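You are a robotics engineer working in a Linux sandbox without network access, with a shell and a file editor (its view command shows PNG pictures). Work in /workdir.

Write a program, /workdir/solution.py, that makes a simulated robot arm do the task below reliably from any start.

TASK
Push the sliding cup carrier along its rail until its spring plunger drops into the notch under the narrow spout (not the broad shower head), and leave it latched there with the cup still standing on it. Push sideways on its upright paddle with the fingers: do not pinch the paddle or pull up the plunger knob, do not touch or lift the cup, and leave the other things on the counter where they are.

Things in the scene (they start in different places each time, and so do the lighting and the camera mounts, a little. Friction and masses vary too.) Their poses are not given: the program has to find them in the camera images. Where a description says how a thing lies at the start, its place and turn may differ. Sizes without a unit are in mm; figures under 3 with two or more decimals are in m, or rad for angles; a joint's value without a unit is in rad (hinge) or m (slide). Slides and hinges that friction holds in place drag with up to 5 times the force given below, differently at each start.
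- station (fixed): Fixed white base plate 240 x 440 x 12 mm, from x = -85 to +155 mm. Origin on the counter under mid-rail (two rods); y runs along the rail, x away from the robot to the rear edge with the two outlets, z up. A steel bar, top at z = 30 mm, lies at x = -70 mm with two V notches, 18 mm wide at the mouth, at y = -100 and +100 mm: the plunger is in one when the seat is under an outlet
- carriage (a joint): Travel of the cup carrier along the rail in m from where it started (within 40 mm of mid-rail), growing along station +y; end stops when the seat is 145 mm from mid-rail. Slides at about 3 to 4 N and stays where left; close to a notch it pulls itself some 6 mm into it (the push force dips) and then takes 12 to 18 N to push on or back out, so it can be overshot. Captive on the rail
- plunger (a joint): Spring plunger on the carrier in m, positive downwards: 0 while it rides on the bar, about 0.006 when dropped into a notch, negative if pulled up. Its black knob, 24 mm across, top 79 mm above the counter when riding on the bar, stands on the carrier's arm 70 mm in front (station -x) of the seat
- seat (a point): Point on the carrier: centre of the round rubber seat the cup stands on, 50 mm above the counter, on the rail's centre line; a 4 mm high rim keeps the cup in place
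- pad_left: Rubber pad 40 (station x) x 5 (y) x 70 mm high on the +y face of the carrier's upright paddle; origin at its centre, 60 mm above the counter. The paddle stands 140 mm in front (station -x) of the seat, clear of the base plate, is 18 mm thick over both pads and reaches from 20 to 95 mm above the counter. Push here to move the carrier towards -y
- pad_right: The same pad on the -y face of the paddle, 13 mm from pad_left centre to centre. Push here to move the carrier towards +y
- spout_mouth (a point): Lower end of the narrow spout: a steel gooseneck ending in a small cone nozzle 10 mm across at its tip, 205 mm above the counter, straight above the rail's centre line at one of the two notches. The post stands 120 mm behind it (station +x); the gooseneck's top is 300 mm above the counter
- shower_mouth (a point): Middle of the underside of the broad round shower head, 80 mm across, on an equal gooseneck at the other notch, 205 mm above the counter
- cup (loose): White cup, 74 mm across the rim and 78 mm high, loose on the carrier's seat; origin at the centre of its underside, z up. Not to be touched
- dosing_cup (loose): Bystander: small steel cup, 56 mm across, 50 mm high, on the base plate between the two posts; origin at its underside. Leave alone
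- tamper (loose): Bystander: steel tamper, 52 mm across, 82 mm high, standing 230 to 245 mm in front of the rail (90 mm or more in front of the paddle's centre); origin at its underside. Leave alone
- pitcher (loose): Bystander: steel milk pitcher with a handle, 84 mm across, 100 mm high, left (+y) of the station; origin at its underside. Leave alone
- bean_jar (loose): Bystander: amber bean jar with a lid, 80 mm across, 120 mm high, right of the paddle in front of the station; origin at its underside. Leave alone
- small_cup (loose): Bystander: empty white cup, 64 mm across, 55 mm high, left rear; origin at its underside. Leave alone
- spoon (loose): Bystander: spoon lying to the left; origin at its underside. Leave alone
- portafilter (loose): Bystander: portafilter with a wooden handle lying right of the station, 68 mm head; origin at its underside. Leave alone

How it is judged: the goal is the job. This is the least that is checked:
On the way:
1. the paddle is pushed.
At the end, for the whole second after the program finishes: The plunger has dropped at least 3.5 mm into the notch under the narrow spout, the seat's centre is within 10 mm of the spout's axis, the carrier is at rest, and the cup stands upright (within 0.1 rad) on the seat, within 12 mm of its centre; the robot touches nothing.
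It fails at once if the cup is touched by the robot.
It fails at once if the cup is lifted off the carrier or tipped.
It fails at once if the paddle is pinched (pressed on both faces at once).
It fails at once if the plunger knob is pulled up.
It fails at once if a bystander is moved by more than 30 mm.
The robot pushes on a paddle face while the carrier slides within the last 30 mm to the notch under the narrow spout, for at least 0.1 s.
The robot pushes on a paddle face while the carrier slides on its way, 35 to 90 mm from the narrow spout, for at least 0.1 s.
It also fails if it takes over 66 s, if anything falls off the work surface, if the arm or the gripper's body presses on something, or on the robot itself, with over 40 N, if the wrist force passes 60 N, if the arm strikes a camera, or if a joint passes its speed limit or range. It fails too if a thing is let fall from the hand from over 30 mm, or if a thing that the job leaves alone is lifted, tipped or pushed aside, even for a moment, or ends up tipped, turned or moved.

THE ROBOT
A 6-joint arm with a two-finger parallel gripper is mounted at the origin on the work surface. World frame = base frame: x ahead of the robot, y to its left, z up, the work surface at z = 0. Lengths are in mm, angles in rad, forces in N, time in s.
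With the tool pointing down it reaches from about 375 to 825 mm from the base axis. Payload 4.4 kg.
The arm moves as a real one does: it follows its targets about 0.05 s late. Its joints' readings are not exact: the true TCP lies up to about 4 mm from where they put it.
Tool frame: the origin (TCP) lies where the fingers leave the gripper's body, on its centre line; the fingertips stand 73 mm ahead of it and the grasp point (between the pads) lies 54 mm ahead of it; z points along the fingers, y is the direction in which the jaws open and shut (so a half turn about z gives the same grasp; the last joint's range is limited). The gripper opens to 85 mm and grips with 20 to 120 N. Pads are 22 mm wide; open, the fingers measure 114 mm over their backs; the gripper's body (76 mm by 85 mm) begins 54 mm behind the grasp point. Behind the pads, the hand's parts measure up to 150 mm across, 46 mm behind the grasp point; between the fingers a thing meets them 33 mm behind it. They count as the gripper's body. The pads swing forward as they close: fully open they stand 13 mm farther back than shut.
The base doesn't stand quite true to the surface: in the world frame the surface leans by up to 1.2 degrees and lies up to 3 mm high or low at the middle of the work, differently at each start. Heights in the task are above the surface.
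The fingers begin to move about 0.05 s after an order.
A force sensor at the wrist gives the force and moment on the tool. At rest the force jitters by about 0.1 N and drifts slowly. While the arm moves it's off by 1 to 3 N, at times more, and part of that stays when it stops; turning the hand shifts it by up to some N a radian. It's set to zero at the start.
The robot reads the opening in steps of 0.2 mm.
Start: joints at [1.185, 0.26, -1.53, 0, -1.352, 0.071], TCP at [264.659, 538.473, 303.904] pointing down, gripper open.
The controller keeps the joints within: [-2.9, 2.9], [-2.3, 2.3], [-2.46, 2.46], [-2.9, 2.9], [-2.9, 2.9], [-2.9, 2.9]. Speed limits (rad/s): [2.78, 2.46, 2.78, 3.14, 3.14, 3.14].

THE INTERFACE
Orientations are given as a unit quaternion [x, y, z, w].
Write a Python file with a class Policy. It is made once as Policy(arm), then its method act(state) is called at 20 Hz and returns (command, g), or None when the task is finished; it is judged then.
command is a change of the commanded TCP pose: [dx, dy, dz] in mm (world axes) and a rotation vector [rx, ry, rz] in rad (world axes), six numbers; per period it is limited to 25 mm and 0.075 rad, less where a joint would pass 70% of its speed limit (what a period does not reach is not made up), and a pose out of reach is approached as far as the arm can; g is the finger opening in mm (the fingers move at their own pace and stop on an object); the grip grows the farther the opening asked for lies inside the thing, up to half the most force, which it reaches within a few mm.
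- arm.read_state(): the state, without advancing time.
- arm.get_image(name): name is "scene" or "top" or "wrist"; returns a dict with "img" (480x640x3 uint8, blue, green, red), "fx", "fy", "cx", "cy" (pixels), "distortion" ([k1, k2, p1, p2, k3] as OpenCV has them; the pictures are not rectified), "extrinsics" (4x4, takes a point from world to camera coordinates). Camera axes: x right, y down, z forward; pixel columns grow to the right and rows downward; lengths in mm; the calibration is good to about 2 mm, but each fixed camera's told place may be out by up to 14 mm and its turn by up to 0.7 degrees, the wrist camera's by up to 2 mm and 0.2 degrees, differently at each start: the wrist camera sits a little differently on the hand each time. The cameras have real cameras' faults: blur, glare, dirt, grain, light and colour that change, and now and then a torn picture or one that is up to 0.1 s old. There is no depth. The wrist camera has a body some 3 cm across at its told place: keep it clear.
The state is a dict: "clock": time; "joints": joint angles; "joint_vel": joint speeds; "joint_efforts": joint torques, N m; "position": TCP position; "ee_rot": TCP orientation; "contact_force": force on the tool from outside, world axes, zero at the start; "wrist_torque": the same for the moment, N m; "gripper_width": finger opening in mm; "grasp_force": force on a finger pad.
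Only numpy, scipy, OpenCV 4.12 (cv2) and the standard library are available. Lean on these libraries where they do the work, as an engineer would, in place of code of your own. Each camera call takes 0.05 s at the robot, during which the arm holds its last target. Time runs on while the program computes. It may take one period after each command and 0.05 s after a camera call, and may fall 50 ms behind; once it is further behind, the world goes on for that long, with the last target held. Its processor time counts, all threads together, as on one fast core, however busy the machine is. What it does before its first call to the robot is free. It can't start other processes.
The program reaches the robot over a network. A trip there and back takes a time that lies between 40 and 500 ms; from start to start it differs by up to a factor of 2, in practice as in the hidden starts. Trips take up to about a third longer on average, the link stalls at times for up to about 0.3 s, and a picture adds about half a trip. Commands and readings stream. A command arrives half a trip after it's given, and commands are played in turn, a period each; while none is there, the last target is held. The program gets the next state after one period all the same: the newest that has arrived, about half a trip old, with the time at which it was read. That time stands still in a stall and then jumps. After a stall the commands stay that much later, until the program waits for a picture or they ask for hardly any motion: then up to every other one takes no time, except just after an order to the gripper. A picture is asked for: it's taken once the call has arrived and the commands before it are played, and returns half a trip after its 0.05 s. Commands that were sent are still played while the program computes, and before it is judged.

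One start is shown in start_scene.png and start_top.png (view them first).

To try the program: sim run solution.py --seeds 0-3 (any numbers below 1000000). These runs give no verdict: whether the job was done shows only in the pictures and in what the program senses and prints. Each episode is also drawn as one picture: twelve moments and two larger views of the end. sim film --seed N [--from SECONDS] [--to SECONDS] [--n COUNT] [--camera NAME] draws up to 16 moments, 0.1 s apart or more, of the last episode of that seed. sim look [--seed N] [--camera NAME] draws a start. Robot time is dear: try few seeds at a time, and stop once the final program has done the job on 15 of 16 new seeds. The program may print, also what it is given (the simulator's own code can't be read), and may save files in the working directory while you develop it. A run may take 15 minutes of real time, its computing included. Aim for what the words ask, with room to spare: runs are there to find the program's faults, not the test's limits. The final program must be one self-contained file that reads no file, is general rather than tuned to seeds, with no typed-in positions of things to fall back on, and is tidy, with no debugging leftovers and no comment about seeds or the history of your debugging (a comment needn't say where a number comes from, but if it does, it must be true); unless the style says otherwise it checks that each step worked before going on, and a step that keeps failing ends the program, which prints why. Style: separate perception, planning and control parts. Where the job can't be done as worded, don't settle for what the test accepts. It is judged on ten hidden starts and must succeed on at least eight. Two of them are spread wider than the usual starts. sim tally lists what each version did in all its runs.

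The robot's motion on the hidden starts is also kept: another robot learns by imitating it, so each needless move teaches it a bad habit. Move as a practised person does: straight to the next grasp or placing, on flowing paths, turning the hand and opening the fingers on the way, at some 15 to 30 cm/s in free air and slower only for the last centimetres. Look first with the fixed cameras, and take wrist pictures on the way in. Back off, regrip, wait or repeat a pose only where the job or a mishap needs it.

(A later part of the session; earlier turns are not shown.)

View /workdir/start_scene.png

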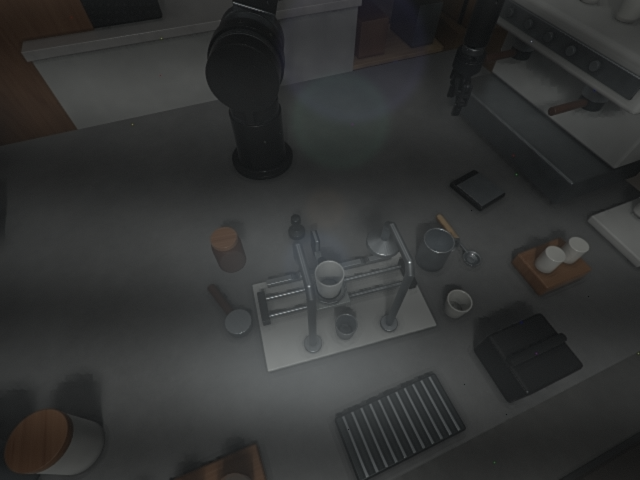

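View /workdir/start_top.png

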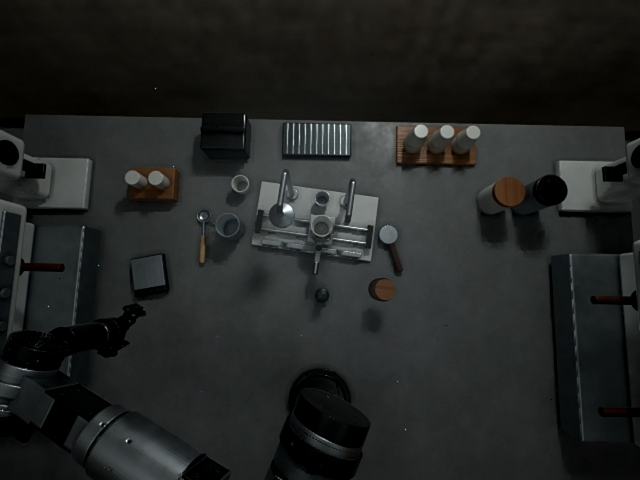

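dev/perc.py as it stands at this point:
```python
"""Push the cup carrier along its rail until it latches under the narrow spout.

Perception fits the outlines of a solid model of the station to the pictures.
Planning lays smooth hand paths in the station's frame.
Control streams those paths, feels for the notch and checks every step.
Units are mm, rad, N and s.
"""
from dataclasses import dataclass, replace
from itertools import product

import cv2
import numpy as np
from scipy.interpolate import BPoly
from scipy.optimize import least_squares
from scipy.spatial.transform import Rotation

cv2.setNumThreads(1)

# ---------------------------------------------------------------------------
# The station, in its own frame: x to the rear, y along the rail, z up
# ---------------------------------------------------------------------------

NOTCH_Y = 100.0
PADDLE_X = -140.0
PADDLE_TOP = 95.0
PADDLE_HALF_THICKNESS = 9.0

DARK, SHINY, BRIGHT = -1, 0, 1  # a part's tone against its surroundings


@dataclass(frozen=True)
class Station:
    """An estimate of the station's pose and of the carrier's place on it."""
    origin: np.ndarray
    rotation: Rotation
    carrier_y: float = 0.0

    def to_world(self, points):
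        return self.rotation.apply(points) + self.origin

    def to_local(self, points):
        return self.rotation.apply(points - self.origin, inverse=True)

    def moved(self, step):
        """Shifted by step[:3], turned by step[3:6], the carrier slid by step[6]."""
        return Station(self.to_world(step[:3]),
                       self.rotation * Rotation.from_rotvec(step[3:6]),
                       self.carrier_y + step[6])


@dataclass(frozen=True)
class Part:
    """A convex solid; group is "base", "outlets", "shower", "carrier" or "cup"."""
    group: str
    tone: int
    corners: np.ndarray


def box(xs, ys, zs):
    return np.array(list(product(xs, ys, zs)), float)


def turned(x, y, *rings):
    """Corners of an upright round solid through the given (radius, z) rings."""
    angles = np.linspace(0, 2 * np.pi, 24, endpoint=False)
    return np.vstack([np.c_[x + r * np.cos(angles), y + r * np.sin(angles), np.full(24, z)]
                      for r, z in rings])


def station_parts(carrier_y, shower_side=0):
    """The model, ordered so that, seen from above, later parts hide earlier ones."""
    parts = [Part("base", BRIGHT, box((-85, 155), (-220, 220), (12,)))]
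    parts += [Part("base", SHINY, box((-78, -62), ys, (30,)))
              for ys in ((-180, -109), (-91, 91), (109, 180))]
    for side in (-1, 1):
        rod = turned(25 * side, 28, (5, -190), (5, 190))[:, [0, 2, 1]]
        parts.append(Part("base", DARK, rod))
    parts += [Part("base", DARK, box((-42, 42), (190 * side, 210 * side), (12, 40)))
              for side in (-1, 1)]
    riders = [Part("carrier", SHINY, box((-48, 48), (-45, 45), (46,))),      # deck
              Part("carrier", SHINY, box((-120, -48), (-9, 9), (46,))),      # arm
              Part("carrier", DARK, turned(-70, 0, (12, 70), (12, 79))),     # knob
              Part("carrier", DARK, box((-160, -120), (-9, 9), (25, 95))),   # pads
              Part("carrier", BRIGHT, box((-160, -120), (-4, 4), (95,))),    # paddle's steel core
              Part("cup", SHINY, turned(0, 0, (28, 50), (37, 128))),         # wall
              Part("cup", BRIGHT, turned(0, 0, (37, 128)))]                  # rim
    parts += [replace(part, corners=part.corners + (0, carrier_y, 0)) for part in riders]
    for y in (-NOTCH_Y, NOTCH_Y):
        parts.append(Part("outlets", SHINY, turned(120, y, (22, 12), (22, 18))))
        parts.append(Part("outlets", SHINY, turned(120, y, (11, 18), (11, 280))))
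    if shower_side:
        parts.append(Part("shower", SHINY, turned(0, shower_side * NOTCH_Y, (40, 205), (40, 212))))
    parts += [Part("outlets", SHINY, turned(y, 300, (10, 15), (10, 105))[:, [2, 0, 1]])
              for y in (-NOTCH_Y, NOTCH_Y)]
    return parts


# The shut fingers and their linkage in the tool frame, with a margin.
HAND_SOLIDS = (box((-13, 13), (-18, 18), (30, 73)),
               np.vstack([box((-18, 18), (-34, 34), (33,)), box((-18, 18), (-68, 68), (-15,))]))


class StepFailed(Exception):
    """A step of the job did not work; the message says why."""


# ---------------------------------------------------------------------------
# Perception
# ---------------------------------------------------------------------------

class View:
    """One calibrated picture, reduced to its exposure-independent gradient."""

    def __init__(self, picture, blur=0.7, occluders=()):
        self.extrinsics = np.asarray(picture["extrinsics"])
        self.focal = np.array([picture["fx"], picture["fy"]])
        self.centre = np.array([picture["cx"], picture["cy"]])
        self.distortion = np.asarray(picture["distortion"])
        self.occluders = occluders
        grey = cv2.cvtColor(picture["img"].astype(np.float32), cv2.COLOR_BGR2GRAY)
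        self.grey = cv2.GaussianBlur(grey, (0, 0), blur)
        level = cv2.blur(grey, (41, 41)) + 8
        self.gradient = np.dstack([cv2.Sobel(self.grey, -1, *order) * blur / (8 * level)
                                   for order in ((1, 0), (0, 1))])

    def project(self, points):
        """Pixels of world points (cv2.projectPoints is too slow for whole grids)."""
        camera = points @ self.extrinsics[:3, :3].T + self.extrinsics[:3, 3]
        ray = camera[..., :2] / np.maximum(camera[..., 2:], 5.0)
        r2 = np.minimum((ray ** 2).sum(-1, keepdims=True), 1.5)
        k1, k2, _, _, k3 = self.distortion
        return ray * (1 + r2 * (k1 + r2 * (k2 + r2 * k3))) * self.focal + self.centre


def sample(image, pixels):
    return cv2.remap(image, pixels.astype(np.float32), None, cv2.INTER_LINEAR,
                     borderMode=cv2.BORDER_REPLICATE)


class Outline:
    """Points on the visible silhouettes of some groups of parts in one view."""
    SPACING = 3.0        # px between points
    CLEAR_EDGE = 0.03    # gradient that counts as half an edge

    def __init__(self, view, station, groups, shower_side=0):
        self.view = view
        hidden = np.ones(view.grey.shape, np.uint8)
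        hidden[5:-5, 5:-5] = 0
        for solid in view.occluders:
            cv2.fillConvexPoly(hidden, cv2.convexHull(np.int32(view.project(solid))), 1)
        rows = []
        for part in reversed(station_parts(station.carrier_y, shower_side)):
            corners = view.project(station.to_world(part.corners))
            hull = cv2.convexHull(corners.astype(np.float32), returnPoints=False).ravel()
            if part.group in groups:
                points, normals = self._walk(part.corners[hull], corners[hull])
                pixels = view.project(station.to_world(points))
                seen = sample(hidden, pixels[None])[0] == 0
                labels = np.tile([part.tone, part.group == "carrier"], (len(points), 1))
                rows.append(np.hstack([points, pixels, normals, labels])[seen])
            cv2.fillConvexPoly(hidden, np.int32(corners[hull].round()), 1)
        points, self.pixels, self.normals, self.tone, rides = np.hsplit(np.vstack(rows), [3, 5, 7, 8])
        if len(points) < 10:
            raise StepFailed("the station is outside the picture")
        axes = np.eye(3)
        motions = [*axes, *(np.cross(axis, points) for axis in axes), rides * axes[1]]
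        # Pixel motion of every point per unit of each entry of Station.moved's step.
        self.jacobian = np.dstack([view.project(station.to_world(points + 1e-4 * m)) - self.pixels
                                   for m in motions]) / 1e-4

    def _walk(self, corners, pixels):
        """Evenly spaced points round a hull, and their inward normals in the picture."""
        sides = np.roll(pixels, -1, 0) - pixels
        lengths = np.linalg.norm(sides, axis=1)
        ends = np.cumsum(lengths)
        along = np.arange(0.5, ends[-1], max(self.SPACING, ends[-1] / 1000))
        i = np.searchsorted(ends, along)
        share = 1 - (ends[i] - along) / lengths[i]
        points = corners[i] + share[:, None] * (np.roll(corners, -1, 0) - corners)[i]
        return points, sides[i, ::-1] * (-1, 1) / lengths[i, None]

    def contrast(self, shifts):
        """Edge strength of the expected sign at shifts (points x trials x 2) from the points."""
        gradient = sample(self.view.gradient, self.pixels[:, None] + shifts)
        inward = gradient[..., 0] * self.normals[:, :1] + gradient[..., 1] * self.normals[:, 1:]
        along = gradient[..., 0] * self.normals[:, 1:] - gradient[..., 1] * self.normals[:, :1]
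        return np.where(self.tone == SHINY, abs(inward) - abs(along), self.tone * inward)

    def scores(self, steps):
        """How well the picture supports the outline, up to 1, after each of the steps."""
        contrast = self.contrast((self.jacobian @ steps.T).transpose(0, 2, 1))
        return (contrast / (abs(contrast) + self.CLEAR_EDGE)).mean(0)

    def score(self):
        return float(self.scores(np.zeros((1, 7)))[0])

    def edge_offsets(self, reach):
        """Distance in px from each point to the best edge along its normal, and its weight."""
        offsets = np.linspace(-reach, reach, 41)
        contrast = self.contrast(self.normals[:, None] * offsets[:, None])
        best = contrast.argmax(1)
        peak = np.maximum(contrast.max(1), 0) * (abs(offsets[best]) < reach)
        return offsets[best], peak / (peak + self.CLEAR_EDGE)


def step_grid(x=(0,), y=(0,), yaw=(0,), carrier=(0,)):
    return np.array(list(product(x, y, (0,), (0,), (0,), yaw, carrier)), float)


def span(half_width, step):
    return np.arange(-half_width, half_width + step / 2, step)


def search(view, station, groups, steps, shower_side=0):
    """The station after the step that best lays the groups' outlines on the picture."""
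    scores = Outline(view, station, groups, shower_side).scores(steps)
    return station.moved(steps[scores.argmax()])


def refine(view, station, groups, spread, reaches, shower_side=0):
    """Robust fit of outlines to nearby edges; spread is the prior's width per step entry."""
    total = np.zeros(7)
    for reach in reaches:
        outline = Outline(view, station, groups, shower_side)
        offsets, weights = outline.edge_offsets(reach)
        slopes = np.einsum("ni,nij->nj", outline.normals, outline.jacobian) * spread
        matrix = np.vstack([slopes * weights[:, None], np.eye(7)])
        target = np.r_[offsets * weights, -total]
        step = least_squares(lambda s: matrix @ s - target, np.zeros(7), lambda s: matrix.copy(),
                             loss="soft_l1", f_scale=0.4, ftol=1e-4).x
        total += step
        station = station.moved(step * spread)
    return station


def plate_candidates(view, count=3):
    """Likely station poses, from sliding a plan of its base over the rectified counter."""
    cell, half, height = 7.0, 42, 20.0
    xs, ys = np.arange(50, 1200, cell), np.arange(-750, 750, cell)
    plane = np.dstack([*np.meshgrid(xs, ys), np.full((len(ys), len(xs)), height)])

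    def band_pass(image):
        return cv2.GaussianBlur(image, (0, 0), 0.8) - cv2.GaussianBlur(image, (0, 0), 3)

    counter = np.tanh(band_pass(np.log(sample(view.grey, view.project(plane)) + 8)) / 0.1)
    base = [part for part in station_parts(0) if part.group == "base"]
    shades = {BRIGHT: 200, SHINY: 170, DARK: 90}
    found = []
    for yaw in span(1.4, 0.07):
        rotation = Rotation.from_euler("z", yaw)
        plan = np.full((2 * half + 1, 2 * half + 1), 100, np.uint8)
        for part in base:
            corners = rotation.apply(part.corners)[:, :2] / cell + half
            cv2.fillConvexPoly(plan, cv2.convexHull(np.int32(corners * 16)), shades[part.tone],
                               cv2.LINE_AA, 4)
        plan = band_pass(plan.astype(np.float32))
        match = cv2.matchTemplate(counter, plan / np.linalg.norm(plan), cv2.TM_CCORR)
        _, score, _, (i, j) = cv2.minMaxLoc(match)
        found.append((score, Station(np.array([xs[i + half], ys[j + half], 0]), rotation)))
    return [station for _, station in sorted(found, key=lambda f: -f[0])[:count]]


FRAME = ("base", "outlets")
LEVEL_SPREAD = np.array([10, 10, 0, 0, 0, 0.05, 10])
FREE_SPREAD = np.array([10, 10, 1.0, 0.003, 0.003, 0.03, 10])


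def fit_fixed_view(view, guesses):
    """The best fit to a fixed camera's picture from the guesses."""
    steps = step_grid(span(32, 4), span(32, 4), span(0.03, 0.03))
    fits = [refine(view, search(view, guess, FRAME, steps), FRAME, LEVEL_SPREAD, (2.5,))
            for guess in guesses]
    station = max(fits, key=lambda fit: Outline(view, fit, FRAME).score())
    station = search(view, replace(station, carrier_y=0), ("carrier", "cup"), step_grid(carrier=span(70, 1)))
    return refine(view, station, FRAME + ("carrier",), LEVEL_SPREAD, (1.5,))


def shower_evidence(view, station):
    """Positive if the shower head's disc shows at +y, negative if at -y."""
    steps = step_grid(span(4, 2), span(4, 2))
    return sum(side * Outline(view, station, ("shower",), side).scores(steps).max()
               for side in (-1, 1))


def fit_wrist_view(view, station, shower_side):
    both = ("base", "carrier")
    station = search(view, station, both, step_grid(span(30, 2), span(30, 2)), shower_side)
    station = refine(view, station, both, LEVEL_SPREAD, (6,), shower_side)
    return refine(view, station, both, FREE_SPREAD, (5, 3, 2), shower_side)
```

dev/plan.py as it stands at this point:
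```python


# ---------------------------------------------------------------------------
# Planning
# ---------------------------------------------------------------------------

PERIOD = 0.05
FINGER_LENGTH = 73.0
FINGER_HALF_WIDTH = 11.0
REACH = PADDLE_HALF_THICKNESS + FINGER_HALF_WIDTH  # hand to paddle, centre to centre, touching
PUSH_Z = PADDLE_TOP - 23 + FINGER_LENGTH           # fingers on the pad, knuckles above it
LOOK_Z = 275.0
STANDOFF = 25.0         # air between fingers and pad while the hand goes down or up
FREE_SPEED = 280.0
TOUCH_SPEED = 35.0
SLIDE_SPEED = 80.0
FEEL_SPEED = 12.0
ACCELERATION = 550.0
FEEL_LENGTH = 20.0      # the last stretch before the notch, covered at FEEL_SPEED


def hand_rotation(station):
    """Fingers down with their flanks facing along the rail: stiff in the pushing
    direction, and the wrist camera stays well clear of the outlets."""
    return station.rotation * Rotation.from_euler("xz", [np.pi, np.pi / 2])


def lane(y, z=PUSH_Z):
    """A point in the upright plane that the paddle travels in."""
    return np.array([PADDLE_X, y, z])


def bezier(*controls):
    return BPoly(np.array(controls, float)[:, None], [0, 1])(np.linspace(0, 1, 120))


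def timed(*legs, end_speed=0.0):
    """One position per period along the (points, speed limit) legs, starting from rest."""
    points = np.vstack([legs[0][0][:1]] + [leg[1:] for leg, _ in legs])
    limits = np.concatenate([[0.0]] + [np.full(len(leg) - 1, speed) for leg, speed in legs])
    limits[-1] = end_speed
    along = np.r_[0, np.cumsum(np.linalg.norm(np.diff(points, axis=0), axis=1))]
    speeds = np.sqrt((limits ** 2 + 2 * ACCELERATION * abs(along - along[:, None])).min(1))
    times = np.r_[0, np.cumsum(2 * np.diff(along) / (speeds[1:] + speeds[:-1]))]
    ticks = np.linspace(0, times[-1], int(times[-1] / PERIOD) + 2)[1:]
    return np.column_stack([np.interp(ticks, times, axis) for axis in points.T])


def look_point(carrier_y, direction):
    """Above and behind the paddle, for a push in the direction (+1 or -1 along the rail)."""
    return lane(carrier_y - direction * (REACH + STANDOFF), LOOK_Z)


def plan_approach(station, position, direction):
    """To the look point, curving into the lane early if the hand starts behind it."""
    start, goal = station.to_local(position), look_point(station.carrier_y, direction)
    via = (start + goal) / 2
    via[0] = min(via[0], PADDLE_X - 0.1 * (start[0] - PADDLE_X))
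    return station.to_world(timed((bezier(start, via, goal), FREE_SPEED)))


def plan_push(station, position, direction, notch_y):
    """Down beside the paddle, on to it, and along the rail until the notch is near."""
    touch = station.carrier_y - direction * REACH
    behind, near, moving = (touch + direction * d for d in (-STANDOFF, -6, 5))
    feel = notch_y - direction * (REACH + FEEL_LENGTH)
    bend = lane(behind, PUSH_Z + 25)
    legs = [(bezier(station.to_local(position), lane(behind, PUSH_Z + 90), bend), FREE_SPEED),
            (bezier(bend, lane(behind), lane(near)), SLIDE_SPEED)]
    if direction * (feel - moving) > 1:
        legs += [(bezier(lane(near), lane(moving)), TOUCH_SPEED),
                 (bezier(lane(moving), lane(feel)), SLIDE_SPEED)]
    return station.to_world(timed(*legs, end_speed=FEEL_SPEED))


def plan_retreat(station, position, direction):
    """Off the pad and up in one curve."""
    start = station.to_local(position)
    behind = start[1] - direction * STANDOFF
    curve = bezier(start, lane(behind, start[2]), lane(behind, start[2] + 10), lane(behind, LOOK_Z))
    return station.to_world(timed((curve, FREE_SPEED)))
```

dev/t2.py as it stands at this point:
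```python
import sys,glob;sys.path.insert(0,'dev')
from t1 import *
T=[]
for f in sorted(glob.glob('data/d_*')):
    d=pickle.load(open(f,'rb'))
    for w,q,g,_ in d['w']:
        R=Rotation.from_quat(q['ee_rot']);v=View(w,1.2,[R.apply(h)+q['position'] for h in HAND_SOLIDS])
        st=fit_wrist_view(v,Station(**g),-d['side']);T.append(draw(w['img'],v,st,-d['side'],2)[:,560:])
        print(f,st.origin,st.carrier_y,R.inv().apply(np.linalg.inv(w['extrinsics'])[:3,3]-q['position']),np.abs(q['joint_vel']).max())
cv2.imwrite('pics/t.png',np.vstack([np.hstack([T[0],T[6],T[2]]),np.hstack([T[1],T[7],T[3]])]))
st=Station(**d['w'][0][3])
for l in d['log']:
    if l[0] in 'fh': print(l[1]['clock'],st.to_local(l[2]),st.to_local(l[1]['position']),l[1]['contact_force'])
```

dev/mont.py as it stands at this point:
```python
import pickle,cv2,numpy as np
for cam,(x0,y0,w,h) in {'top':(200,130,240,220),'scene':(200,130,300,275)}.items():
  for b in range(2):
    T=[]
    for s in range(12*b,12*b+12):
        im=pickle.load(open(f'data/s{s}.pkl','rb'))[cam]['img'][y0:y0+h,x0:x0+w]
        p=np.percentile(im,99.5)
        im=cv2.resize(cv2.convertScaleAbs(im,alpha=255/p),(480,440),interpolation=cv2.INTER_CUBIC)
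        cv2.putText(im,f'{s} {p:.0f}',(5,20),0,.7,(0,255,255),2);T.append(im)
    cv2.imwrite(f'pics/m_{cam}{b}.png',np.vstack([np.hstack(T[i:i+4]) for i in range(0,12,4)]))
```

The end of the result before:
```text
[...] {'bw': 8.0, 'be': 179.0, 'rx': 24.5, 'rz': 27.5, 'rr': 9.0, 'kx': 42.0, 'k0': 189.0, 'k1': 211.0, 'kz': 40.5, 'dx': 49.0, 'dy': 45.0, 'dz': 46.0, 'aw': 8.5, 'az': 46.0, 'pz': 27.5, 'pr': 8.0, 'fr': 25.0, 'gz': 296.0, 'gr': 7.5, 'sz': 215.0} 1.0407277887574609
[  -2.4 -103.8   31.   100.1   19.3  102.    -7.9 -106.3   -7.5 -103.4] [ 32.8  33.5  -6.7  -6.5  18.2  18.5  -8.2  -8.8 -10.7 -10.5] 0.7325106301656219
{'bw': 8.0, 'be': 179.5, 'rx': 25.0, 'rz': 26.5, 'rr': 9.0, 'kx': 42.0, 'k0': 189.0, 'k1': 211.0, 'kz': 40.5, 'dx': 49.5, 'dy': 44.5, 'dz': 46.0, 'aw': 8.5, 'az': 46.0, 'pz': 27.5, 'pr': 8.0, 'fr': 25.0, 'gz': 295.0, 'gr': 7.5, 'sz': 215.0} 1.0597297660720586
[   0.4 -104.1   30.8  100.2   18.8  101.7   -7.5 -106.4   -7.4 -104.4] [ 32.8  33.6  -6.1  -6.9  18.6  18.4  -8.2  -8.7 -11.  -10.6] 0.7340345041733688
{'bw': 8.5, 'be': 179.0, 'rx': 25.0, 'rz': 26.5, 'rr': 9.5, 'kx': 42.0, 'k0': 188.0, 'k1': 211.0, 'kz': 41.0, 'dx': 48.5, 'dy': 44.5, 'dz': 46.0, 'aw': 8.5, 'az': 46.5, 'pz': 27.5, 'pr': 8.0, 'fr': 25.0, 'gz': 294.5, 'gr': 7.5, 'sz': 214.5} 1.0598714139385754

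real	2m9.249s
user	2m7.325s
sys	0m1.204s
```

```bash
cd /workdir; python3 - <<'E'
s=open('dev/perc.py').read()
for a,b in [('turned(25 * side, 28, (5, -190), (5, 190))','turned(25 * side, 27, (6, -189), (6, 189))'),('(190 * side, 210 * side)','(189 * side, 211 * side)'),('(22, 12), (22, 18)','(25, 12), (25, 18)'),('(11, 18), (11, 280)','(8, 18), (8, 280)'),('(40, 212)','(40, 214)'),('turned(y, 300, (10, 15), (10, 105))','turned(y, 295, (8, 15), (8, 105))'),('(-9, 9), (25, 95)','(-9, 9), (26, 95)'),
 ('from scipy.optimize','from scipy.ndimage import uniform_filter1d\nfrom scipy.optimize'),('count=3','count=2')]:
    assert a in s,a; s=s.replace(a,b)
s=s[:s.index('FRAME = (')]+'''FRAME = ("base", "outlets")
LEVEL_SPREAD = np.array([10, 10, 0, 0, 0, 0.05, 10])
FIXED_SPREAD = np.array([10, 10, 8, 0.02, 0.02, 0.03, 10])    # takes up the camera's own error
WRIST_SPREAD = np.array([10, 10, 1, 0.003, 0.003, 0.03, 10])
MIN_SCORE = 0.25        # outline support below which a fit is not believed
MIN_SHOWER_EVIDENCE = 0.2


@dataclass(frozen=True)
class Sighting:
    """What one fixed camera makes of the station."""
    station: Station
    score: float
    shower: float       # positive if the shower head's disc shows at +y, negative if at -y


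def sight(view, guesses):
    """The best fit to a fixed camera's picture, starting from the guessed poses."""
    steps = step_grid(span(28, 4), span(28, 4), span(0.03, 0.03))
    fits = [refine(view, search(view, guess, FRAME, steps), FRAME, LEVEL_SPREAD, (2.5,))
            for guess in guesses]
    level = max(fits, key=lambda fit: Outline(view, fit, FRAME).score())
    fit = search(view, level, ("carrier", "cup"), step_grid(carrier=span(70, 1)))
    fit = refine(view, fit, FRAME + ("carrier",), FIXED_SPREAD, (2, 1.5, 1.2, 1.2))
    steps = step_grid(span(2, 2), span(2, 2))
    shower = sum(side * Outline(view, fit, ("shower",), side).scores(steps).max()
                 for side in (-1, 1))
    score = min(Outline(view, fit, groups).score() for groups in (FRAME, ("carrier", "cup")))
    return Sighting(replace(level, carrier_y=fit.carrier_y), score, shower)


def locate_station(pictures, cameras_needed):
    """The station and the side (+1 or -1) of its narrow spout, from the fixed cameras."""
    views = [View(picture) for picture in pictures]
    guesses = [guess for view in views for guess in plate_candidates(view)]
    sightings = [s for s in (sight(view, guesses) for view in views) if s.score > MIN_SCORE]
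    if len(sightings) < cameras_needed:
        raise StepFailed("the fixed cameras do not show the station clearly")
    origins = [s.station.origin for s in sightings]
    carrier_ys = [s.station.carrier_y for s in sightings]
    if np.ptp(origins, axis=0).max() > 65 or np.ptp(carrier_ys) > 5:
        raise StepFailed("the fixed cameras disagree about the station")
    shower = np.mean([s.shower for s in sightings])
    if abs(shower) < MIN_SHOWER_EVIDENCE:
        raise StepFailed("the spout cannot be told from the shower head")
    rotation = Rotation.concatenate([s.station.rotation for s in sightings]).mean()
    return Station(np.mean(origins, axis=0), rotation, np.mean(carrier_ys)), -int(np.sign(shower))


def wrist_view(picture, state):
    """The wrist picture with the shut fingers masked out."""
    hand = Rotation.from_quat(state["ee_rot"])
    return View(picture, 1.2, [hand.apply(solid) + state["position"] for solid in HAND_SOLIDS])


def fit_close_up(view, station, spout_side):
    """The station fitted to a wrist view, with the cup seen standing on the carrier.

    This pins down the paddle and the rail's line, but shows too little of the base
    to say exactly how far along the rail the carrier is."""
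    groups, shower_side = ("base", "carrier"), -spout_side
    fit = search(view, station, groups, step_grid(span(30, 2), span(30, 2)), shower_side)
    fit = refine(view, fit, groups, LEVEL_SPREAD, (6,), shower_side)
    fit = refine(view, fit, groups, WRIST_SPREAD, (5, 3, 2), shower_side)
    if Outline(view, fit, ("carrier",), shower_side).score() < MIN_SCORE:
        raise StepFailed("the wrist camera does not show the carrier where it should be")
    seat = step_grid(span(8, 1), span(8, 1))
    if Outline(view, fit, ("cup",), shower_side).scores(seat).max() < MIN_CUP_SCORE:
        raise StepFailed("the wrist camera does not show the cup standing on its seat")
    return fit
'''
s=s.replace('MIN_SHOWER_EVIDENCE = 0.2\n','MIN_CUP_SCORE = 0.1     # lower, as the cup is white on white\nMIN_SHOWER_EVIDENCE = 0.2\n')
s=s.replace('''    def moved(self''','''    def paddle(self):
        """World position of the upper part of the paddle."""
        return self.to_world([PADDLE_X, self.carrier_y, PADDLE_TOP - 15])

    def moved(self''')
p=open('dev/plan.py').read()
p=p.replace('''def look_point(''','''def eased(path):
    """The rest-to-rest path with a softer start and stop, so that a picture at its end is steady."""
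    return uniform_filter1d(np.pad(path, ((1, 2), (0, 0)), "edge"), 4, axis=0, mode="nearest")


def look_point(''')
p=p.replace('plan_approach(station, position, direction)','plan_approach(station, position, rotation, direction)')
p=p.replace('''    return station.to_world(timed((bezier(start, via, goal), FREE_SPEED)))''','''    turn_time = (hand_rotation(station) * rotation.inv()).magnitude() / TURN_SPEED
    speed = min(FREE_SPEED, np.linalg.norm(goal - start) / max(turn_time, PERIOD))
    return station.to_world(eased(timed((bezier(start, via, goal), speed))))''')
p=p.replace('timed((curve, FREE_SPEED))','eased(timed((curve, FREE_SPEED)))').replace('ACCELERATION = 550.0','CREEP_SPEED = 2.5\nTURN_SPEED = 0.8\nACCELERATION = 550.0')
p=p.replace('''FEEL_LENGTH = 20.0      # the last stretch before the notch, covered at FEEL_SPEED
''','''FEEL_LENGTH = 18.0      # the last stretch before the notch, covered by feel
DIP_LENGTH = 6.0        # from where the push force dips to the bottom of the notch
NOTCH_DOUBT = 5.0       # how far the notch may be from where the cameras put it
''')
p=p.replace('''def plan_retreat(''','''def feel_speed(commanded, last_dragging):
    """Slow to a creep where the notch's bottom can first be, so that the link's delay
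    cannot carry the push through it. Both places are counted from the notch as seen."""
    bottom = np.clip(last_dragging + DIP_LENGTH, -NOTCH_DOUBT, NOTCH_DOUBT / 2)
    return np.clip((bottom - commanded) / (3 * PERIOD), CREEP_SPEED, FEEL_SPEED)


def plan_retreat(''')
c='''

# ---------------------------------------------------------------------------
# Control
# ---------------------------------------------------------------------------

SHUT = 0.0
TRIES = 3
FORCE_LIMIT = 45.0
LATCH_TOLERANCE = 1.5        # carrier to notch in the picture
FELT_LATCH_TOLERANCE = 3.5   # the same, once the notch's bottom has been felt


class NotchFeel:
    """Reads the push force: a steady drag, a dip as the plunger drops, a steep rise at the bottom.

    Places are the fingers' progress, zero with the carrier at the notch as seen."""
    DIP, RISE = 2.5, 3.0
    MOUTH = -11.0       # the plunger rides on the bar at least up to here

    def __init__(self):
        self.drag = None
        self.start(0.0)

    def start(self, carrier_place):
        """Begin a push; the drag of an earlier one holds until it is measured anew."""
        self.sliding_from = max(carrier_place + 4, -FEEL_LENGTH - 8)
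        self.readings = []
        self.last_dragging = -np.inf
        self.at_bottom = False

    def add(self, place, force):
        self.readings.append((place, force))
        places, forces = np.transpose(self.readings)
        on_bar = (places > self.sliding_from) & (places < self.MOUTH)
        if on_bar.any():
            self.drag = np.median(forces[on_bar])
        if self.drag is None:
            return
        dipped = forces < self.drag - min(self.DIP, self.drag / 2)
        if not dipped[-1]:
            self.last_dragging = place
        if force > self.drag + self.RISE and np.sum(dipped & (places > self.MOUTH)) >= 3:
            self.at_bottom = True


class Policy:
    """Runs the job as a generator that yields one command per period."""

    def __init__(self, arm):
        self.arm = arm
        self.state = None
        self.position = self.rotation = None    # the pose commanded so far
        self.feel = NotchFeel()
        self.commands = self._job()

    def act(self, state):
        self.state = state
        try:
            return next(self.commands, None)
        except StepFailed as failure:
            print(f"Giving up: {failure}.")
            return None

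    def _job(self):
        self._adopt_measured_pose()
        station, spout_side = self._retry(self._survey)
        notch_y, direction = spout_side * NOTCH_Y, spout_side
        yield from self._approach(station, direction)

        # The paddle's position is the wrist camera's, its place on the rail the fixed cameras'.
        fit = self._look(station, spout_side)
        station = replace(fit, carrier_y=station.carrier_y)
        station = replace(station, origin=station.origin + fit.paddle() - station.paddle())

        for attempt in range(TRIES):
            if attempt:
                direction = np.sign(notch_y - station.carrier_y)
                yield from self._approach(station, direction)
            yield from self._push(station, direction, notch_y)
            pushed_to = station.to_local(self.position)[1] + direction * REACH
            yield from self._follow(plan_retreat(station, self.position, direction))

            fit = self._look(replace(station, carrier_y=pushed_to), spout_side)
            station = replace(station, carrier_y=station.to_local(fit.paddle())[1])
            miss = abs(station.carrier_y - notch_y)
            felt = self.feel.at_bottom
            finding = f"notch {'felt' if felt else 'not felt'}, carrier seen {miss:.1f} mm from it"
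            if miss < (FELT_LATCH_TOLERANCE if felt else LATCH_TOLERANCE):
                print(f"Latched under the spout: {finding}.")
                return
            print(f"Not latched: {finding}.")
        raise StepFailed(f"the carrier did not latch in {TRIES} pushes")

    @staticmethod
    def _retry(step):
        """The result of step(last_try), tried again if it fails."""
        for _ in range(TRIES - 1):
            try:
                return step(False)
            except StepFailed as failure:
                print(f"Looking again: {failure}.")
        return step(True)

    def _survey(self, last_try):
        pictures = [self.arm.get_image(name) for name in ("top", "scene")]
        return locate_station(pictures, cameras_needed=1 if last_try else 2)

    def _look(self, station, spout_side):
        def close_up(_):
            picture = self.arm.get_image("wrist")
            self.state = self.arm.read_state()
            return fit_close_up(wrist_view(picture, self.state), station, spout_side)

        fit = self._retry(close_up)
        turn_short = (Rotation.from_quat(self.state["ee_rot"]) * self.rotation.inv()).magnitude()
        if np.linalg.norm(self.state["position"] - self.position) > 8 or turn_short > 0.05:
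            print("The hand is not where it was sent; going on from where it is.")
            self._adopt_measured_pose()
        return fit

    def _adopt_measured_pose(self):
        self.position = np.array(self.state["position"], float)
        self.rotation = Rotation.from_quat(self.state["ee_rot"])

    def _approach(self, station, direction):
        path = plan_approach(station, self.position, self.rotation, direction)
        yield from self._follow(path, hand_rotation(station))

    def _push(self, station, direction, notch_y):
        """Push until the notch's bottom is felt, the notch is passed or the force is too high."""
        def place(position):
            return direction * (station.to_local(position)[1] - notch_y) + REACH

        def motion():
            path = plan_push(station, self.position, direction, notch_y)
            yield from self._follow(path, hand_rotation(station), turn_share=0.3)
            along = station.rotation.apply([0, direction, 0])
            while place(self.position) < NOTCH_DOUBT + 2:
                speed = feel_speed(place(self.position), self.feel.last_dragging)
                yield from self._follow([self.position + along * speed * PERIOD])

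        tare = np.array(self.state["contact_force"], float)
        self.feel.start(direction * (station.carrier_y - notch_y))
        for command in motion():
            yield command
            force = station.rotation.apply(self.state["contact_force"] - tare, inverse=True)
            self.feel.add(place(self.state["position"]), -direction * force[1])
            if self.feel.at_bottom:
                return
            if np.linalg.norm(force) > FORCE_LIMIT:
                print("The push met too much force; backing off.")
                return

    def _follow(self, path, rotation=None, turn_share=1.0):
        """Stream the path, turning smoothly to the rotation over its first turn_share."""
        turn = np.zeros(3) if rotation is None else (rotation * self.rotation.inv()).as_rotvec()
        phase = np.minimum(np.linspace(0, 1 / turn_share, len(path) + 1), 1)
        for point, share in zip(path, np.diff(3 * phase ** 2 - 2 * phase ** 3)):
            command = np.r_[point - self.position, turn * share]
            self.position = point
            self.rotation = Rotation.from_rotvec(turn * share) * self.rotation
            yield command, SHUT
'''
open('solution.py','w').write(s+p+c)
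E
cat > dev/wrap.py <<'E'

import pickle as _pk, time as _t
_P=Policy
class _Arm:
    def __init__(s,a): s.a=a;s.pics=[]
    def read_state(s): return s.a.read_state()
    def get_image(s,n):
        p=s.a.get_image(n);s.pics.append((n,p,s.a.read_state()));return p
class Policy(_P):
    def __init__(s,arm): super().__init__(_Arm(arm));s.log=[];s.pushes=[]
    def _push(s,st,d,n):
        s.pushes.append((vars(st),d,n,len(s.log)));yield from super()._push(st,d,n)
    def act(s,st):
        r=super().act(st);s.log.append((st,s.position))
        if r is None:
            s.arm.get_image('scene');fn='/workdir/data/tmp_%d.pkl'%(_t.time()*1000+s.position[0]*1e3)
            _pk.dump(dict(log=s.log,pics=s.arm.pics,pushes=s.pushes),open(fn,'wb'));print(fn)
        return r
E
cat > dev/go.sh <<'E'
cat ${2:-solution.py} dev/wrap.py > dev/logged.py; sim run dev/logged.py --seeds $1 > dev/run.log; grep -v -E "pkl|drawn|printed" dev/run.log | sed 's/(forces.*limit)//'
grep -E "^seed [0-9]+:|pkl" dev/run.log | paste - - | awk '{gsub(":","",$2); print "mv",$NF,"data/r"$2".pkl"}' | sh
E
cat > dev/an.py <<'E'
import sys,pickle;sys.path.insert(0,'.')
from solution import *
T=[];Z=[]
for s in range(int(sys.argv[1]),int(sys.argv[2])+1):
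    d=pickle.load(open(f'data/r{s}.pkl','rb'));g,sd,n,i0=d['pushes'][-1];st=Station(**g);L=d['log'][i0:];side=int(np.sign(n))
    pl=lambda p:sd*(st.to_local(p)[1]-n)+20
    y=np.array([pl(l[0]['position']) for l in L]);t=np.array([l[0]['clock'] for l in L]);F=np.array([-sd*st.rotation.apply(l[0]['contact_force']-L[0][0]['contact_force'],inverse=True)[1] for l in L])
    m=y.argmax();drag=np.median(F[:m][(y[:m]>-22)&(y[:m]<-11)]);pk=np.argmax(np.where(y>-5,F,0));lo=[i for i in range(pk) if F[i]<drag-2 and y[i]>-8];w=y[lo[-1]] if lo else np.nan
    sc=[View(p) for k,p,_ in d['pics'] if k=='scene'];f=sight(sc[0],[replace(st,carrier_y=0,rotation=Rotation.from_euler('z',st.rotation.as_rotvec()[2]))]).station
    f=refine(sc[0],f,FRAME+('carrier',),FIXED_SPREAD,(2,1.5,1.2,1.2),-side);f=search(sc[-1],replace(f,carrier_y=n),('carrier',),step_grid(carrier=span(15,.5)),-side);f=refine(sc[-1],f,FRAME+('carrier',),FIXED_SPREAD,(1.2,1.2),-side)
    W=[(p,q) for k,p,q in d['pics'] if k=='wrist'];o=''
    for (p,q),cy in((W[0],d['pushes'][0][0]['carrier_y']),(W[-1],n)):
        v=wrist_view(p,q);c=fit_close_up(v,replace(st,carrier_y=cy),side);G=step_grid(span(8,.5),span(8,.5));cs=Outline(v,c,('cup',),-side).scores(G);o+=' | car %.2f cup %.2f @%s'%(Outline(v,c,('carrier',),-side).score(),cs.max(),G[cs.argmax(),:2])
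    print(s,'side %2d yaw %3.0f s0 %5.1f drag %.1f peak %.1f wall %5.1f past wall %.1f scene %.1f'%(sd,st.rotation.as_rotvec(True)[2],st.carrier_y,drag,F[pk],w,y[m]-w,sd*(f.carrier_y-n)),o)
    im=np.full((240,800,3),255,'u1');X=(t-t[m])*150+620
    for k in range(0,30,5): cv2.line(im,(0,200-k*7),(800,200-k*7),(210,210,210))
    cv2.polylines(im,[np.int32(np.c_[X,200-F*7])],False,(0,0,255),1,16);cv2.polylines(im,[np.int32(np.c_[X,60-y*7])],False,(255,0,0),1,16);cv2.putText(im,str(s),(5,20),0,.6,0)
    T.append(np.hstack([im[:,100:],cv2.resize(W[-1][0]['img'],(320,240))]))
if len(T)%2:T.append(T[0]*0)
cv2.imwrite('pics/t.png',np.vstack([np.hstack(T[i:i+2]) for i in range(0,len(T),2)]))
E
cat > dev/t3.py <<'E'
import sys,pickle,time;sys.path.insert(0,'.')
from solution import *
for s in range(24):
    d=pickle.load(open(f'data/s{s}.pkl','rb'));t=time.time();st,side=locate_station([d['top'],d['scene']],2);t=time.time()-t
    V=[View(d[k]) for k in('top','top2','scene')];G=[g for v in V[1:] for g in plate_candidates(v)]
    print(s,side,'%.2f'%t,*['| %5.1f %.2f %5.2f'%(x.station.carrier_y,x.score,x.shower) for x in(sight(v,G) for v in V)],'wrong: %.2f'%max(sight(v,[replace(st,carrier_y=0).moved(np.array(m))]).score for v in V[1:] for m in([80,0,0,0,0,0,0.],[0,100,0,0,0,.2,0])))
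E
OMP_NUM_THREADS=1 python3 dev/t3.py; sh dev/go.sh 4-9; python3 dev/an.py 4 9
```

View /workdir/pics/t.png

```text
0 1 0.33 |  32.4 0.41 -0.51 |  32.3 0.41 -0.51 |  33.8 0.50 -0.31 wrong: 0.08
1 -1 0.30 |  -7.7 0.49  0.84 |  -7.7 0.49  0.83 |  -6.6 0.42  0.23 wrong: 0.07
2 1 0.31 |  17.8 0.45 -0.81 |  17.8 0.46 -0.78 |  18.7 0.47 -0.41 wrong: 0.08
3 -1 0.30 |  -7.6 0.39  0.77 |  -7.7 0.39  0.77 |  -8.7 0.50  0.48 wrong: 0.12
4 -1 0.30 |  -9.7 0.36  0.79 |  -9.8 0.36  0.80 | -10.3 0.38  0.46 wrong: 0.10
5 1 0.32 |  -9.1 0.49 -0.86 |  -9.1 0.49 -0.86 |  -8.8 0.44 -0.57 wrong: 0.14
6 1 0.31 |  11.8 0.39 -0.54 |  11.5 0.39 -0.58 |  10.6 0.40 -0.32 wrong: 0.15
7 -1 0.31 |  29.2 0.40  0.79 |  29.2 0.40  0.79 |  30.4 0.48  0.52 wrong: 0.10
8 1 0.33 |  -9.4 0.39 -0.68 |  -9.3 0.39 -0.68 |  -9.4 0.43 -0.51 wrong: 0.07
9 1 0.32 |  34.1 0.42 -0.36 |  33.6 0.43 -0.37 |  33.9 0.46 -0.55 wrong: 0.13
10 -1 0.30 | -29.5 0.43  0.55 | -29.6 0.42  0.54 | -28.5 0.43  0.30 wrong: 0.08
seed 4: ran (12.46 s, 0.51 s of it while the program computed)
  peaks : {'wrist_N': 17.16, 'joint_speed': 0.23}
    Latched under the spout: notch felt, carrier seen 2.9 mm from it.
seed 5: ran (13.0 s, 0.53 s of it while the program computed)
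  peaks : {'wrist_N': 19.89, 'joint_speed': 0.26}
    Latched under the spout: notch felt, carrier seen 2.2 mm from it.
seed 6: ran (13.4 s, 0.55 s of it while the program computed)
  peaks : {'wrist_N': 20.52, 'joint_speed': 0.25}
    Latched under the spout: notch felt, carrier seen 0.5 mm from it.
seed 7: ran (13.26 s, 0.53 s of it while the program computed)
  peaks : {'wrist_N': 20.36, 'joint_speed': 0.21}
    Latched under the spout: notch felt, carrier seen 0.3 mm from it.
seed 8: ran (14.2 s, 0.47 s of it while the program computed)
  peaks : {'wrist_N': 20.28, 'joint_speed': 0.27}
    Latched under the spout: notch felt, carrier seen 0.4 mm from it.
seed 9: ran (12.22 s, 0.46 s of it while the program computed)
  peaks : {'wrist_N': 24.53, 'joint_speed': 0.27}
    Latched under the spout: notch felt, carrier seen 1.2 mm from it.
6 run
4 side -1 yaw -20 s0 -10.0 drag 5.9 peak 18.7 wall  -1.2 past wall 2.2 scene 2.4  | car 0.46 cup 0.58 @[0.  1.5] | car 0.43 cup 0.66 @[0. 1.]
5 side  1 yaw  -6 s0  -9.0 drag 5.3 peak 18.8 wall  -0.8 past wall 2.5 scene 2.8  | car 0.53 cup 0.73 @[-0.5  0. ] | car 0.55 cup 0.73 @[-0.5  0. ]
6 side  1 yaw -12 s0  11.2 drag 6.4 peak 18.3 wall   2.4 past wall 0.8 scene 0.2  | car 0.39 cup 0.44 @[0.5 1. ] | car 0.38 cup 0.49 @[-1.5  0.5]
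7 side -1 yaw -18 s0  29.8 drag 7.7 peak 20.1 wall   0.8 past wall 0.9 scene 0.6  | car 0.48 cup 0.43 @[ 0.  -2.5] | car 0.49 cup 0.62 @[-1.5  1. ]
8 side  1 yaw   2 s0  -9.4 drag 6.3 peak 19.4 wall   0.8 past wall 0.8 scene -0.6  | car 0.57 cup 0.55 @[1.5 0.5] | car 0.61 cup 0.64 @[1.5 0.5]
9 side  1 yaw  -7 s0  34.0 drag 3.4 peak 20.8 wall   0.7 past wall 1.1 scene 0.9  | car 0.49 cup 0.70 @[0. 0.] | car 0.50 cup 0.72 @[-0.5 -0.5]
Traceback (most recent call last):
  File "/workdir/dev/t3.py", line 4, in <module>
    d=pickle.load(open(f'data/s{s}.pkl','rb'));t=time.time();st,side=locate_station([d['top'],d['scene']],2);t=time.time()-t
                                                                     ~~~~~~~~~~~~~~^^^^^^^^^^^^^^^^^^^^^^^^^
  File "/workdir/solution.py", line 306, in locate_station
    raise StepFailed("the fixed cameras do not show the station clearly")
solution.StepFailed: the fixed cameras do not show the station clearly
```

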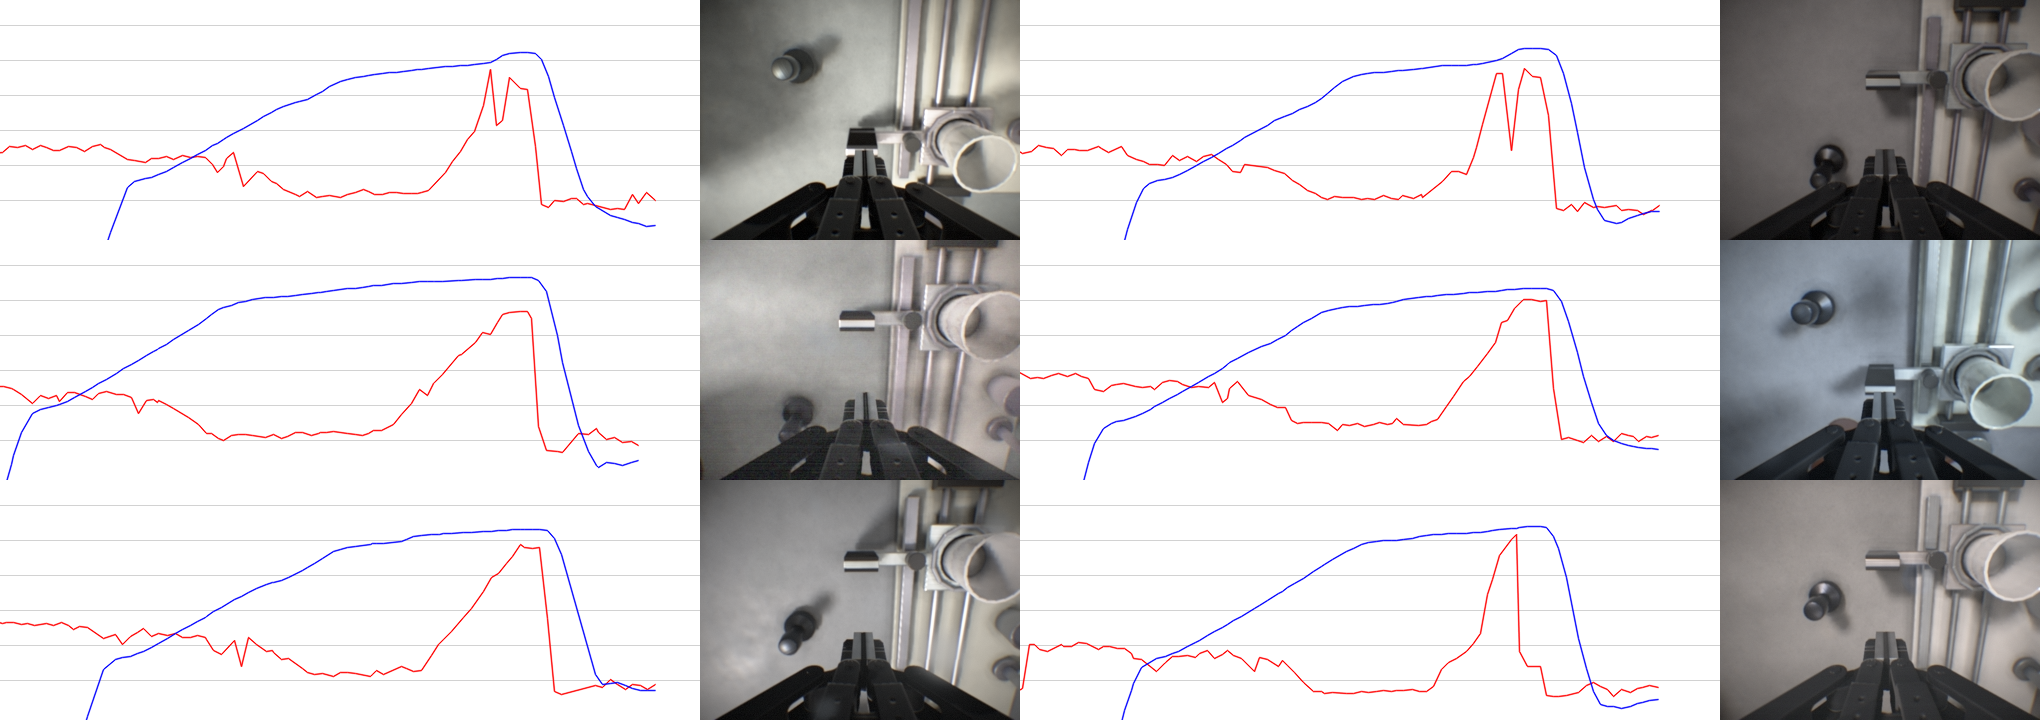

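```bash
cd /workdir; cat > dev/t4.py <<'E'
import sys,pickle,glob;sys.path.insert(0,'.')
from solution import *
np.set_printoptions(precision=1,suppress=True,linewidth=200)
im=np.full((700,1500,3),255,'u1');rng=np.random.default_rng(0)
for k in range(-16,3): cv2.line(im,(1300+k*80,0),(1300+k*80,700),(220,220,220));cv2.putText(im,str(k),(1300+k*80,690),0,.5,0)
for k in range(-7,5): cv2.line(im,(0,250-k*60),(1500,250-k*60),(220,220,220));cv2.putText(im,str(k),(0,250-k*60),0,.5,0)
for f in sorted(glob.glob('data/d_*')+glob.glob('data/r*')):
    d=pickle.load(open(f,'rb'))
    if 'w' in d: st=Station(**d['w'][0][3]);sd=d['side'];n=sd*100;L=[l[1:] for l in d['log'] if l[0] in 'pfh']
    else: g,sd,n,i0=d['pushes'][0];st=Station(**g);L=d['log'][i0:]
    pl=lambda p:sd*(st.to_local(p)[1]-n)+20
    y=np.array([pl(l[0]['position']) for l in L]);c=np.array([pl(l[1]) for l in L]);F=np.array([-sd*st.rotation.apply(l[0]['contact_force']-L[0][0]['contact_force'],inverse=True)[1] for l in L])
    m=y.argmax();y=y[:m];F=F[:m];drag=np.median(F[(y>-26)&(y<-11)]);k=np.where((y>-5)&(F>drag+4))[0]
    if not len(k): continue
    k=k[0];fl=np.median(F[(y>y[k]-4)&(y<y[k]-1)]);j=np.where(F[:k]<fl+2)[0][-1];w=np.interp(fl+2,F[j:j+2],y[j:j+2])
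    q=np.where(y<w-1.5)[0][-1];o=[]
    for th in(2,2.5,drag-(drag+fl)/2):
        th=min(th,drag/2);i=np.where(F[:q]>drag-th)[0][-1];o.append(w-y[i])
    print(f,'drag %.1f floor %.1f wall %.1f'%(drag,fl,w),np.array(o),'cmd-meas at end %.1f'%(c.max()-y.max()))
    cv2.polylines(im,[np.int32(np.c_[1300+(y-w)*80,250-(F-drag)*60])],False,rng.integers(0,220,3).tolist(),1,16)
cv2.imwrite('pics/t.png',im)
E
python3 dev/t4.py; sed -i 's/,2);t=/,1);t=/;s/range(24)/range(11,24)/' dev/t3.py; python3 dev/t3.py
```

View /workdir/pics/t.png

```text
data/d_54662.pkl drag 7.9 floor 2.6 wall -2.8 [7.3 6.7 6.7] cmd-meas at end 2.1
data/d_55079.pkl drag 5.1 floor -0.3 wall -1.3 [7.8 7.2 7.2] cmd-meas at end 0.4
data/d_56516.pkl drag 4.4 floor 0.3 wall -1.0 [7.7 7.7 7.7] cmd-meas at end 1.0
data/d_58661.pkl drag 6.1 floor 1.1 wall -3.8 [7.4 6.9 6.9] cmd-meas at end 2.6
data/d_59940.pkl drag 7.4 floor 1.9 wall -1.5 [7.9 7.3 7.3] cmd-meas at end 1.6
data/r4.pkl drag 5.9 floor 0.9 wall -1.1 [7.5 7.  7. ] cmd-meas at end 0.9
data/r5.pkl drag 5.5 floor 0.3 wall -0.9 [7.2 7.2 7.2] cmd-meas at end 0.4
data/r6.pkl drag 6.5 floor 0.8 wall 2.3 [8. 8. 8.] cmd-meas at end 0.9
data/r7.pkl drag 7.7 floor 2.3 wall 0.7 [7.4 7.4 6.9] cmd-meas at end 0.8
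data/r8.pkl drag 6.3 floor 1.0 wall 0.7 [7.6 6.7 6.7] cmd-meas at end 1.1
data/r9.pkl drag 3.4 floor -1.6 wall 0.8 [7.6 7.6 7.6] cmd-meas at end 0.5
11 -1 0.26 |  33.9 0.25  0.39 |  36.4 0.30  0.39 |  34.0 0.44  0.43 wrong: 0.11
12 -1 0.22 | -21.7 0.41  0.60 | -21.6 0.42  0.60 | -21.3 0.44  0.37 wrong: 0.08
13 -1 0.26 |   6.2 0.44  0.43 |   5.7 0.45  0.48 |   1.5 0.38  0.61 wrong: 0.11
14 1 0.25 | -23.2 0.37 -0.69 | -23.3 0.35 -0.73 | -22.4 0.56 -0.39 wrong: 0.10
15 -1 0.29 | -28.7 0.37  0.58 | -28.6 0.37  0.58 | -28.9 0.36  0.54 wrong: 0.09
16 -1 0.29 | -39.3 0.44  0.64 | -39.3 0.44  0.61 | -38.7 0.41  0.40 wrong: 0.09
17 -1 0.28 |  -9.6 0.54  0.62 |  -9.4 0.55  0.61 |  -9.0 0.44  0.70 wrong: 0.08
18 -1 0.32 |   4.6 0.41  0.62 |   4.6 0.41  0.63 |   5.6 0.39  0.43 wrong: 0.09
19 -1 0.30 |  17.3 0.48  0.76 |  17.3 0.48  0.77 |  16.9 0.53  0.54 wrong: 0.09
20 -1 0.32 | -20.6 0.47  0.59 | -20.5 0.46  0.54 | -21.5 0.51  0.40 wrong: 0.11
21 -1 0.31 | -38.1 0.44  0.50 | -38.2 0.44  0.50 | -38.2 0.39  0.53 wrong: -0.01
22 -1 0.31 |  40.0 0.33  0.54 |  40.0 0.31  0.54 |  39.2 0.40  0.61 wrong: 0.11
23 -1 0.30 |  29.1 0.30  0.50 |  29.4 0.30  0.51 |  28.8 0.45  0.36 wrong: 0.15
```

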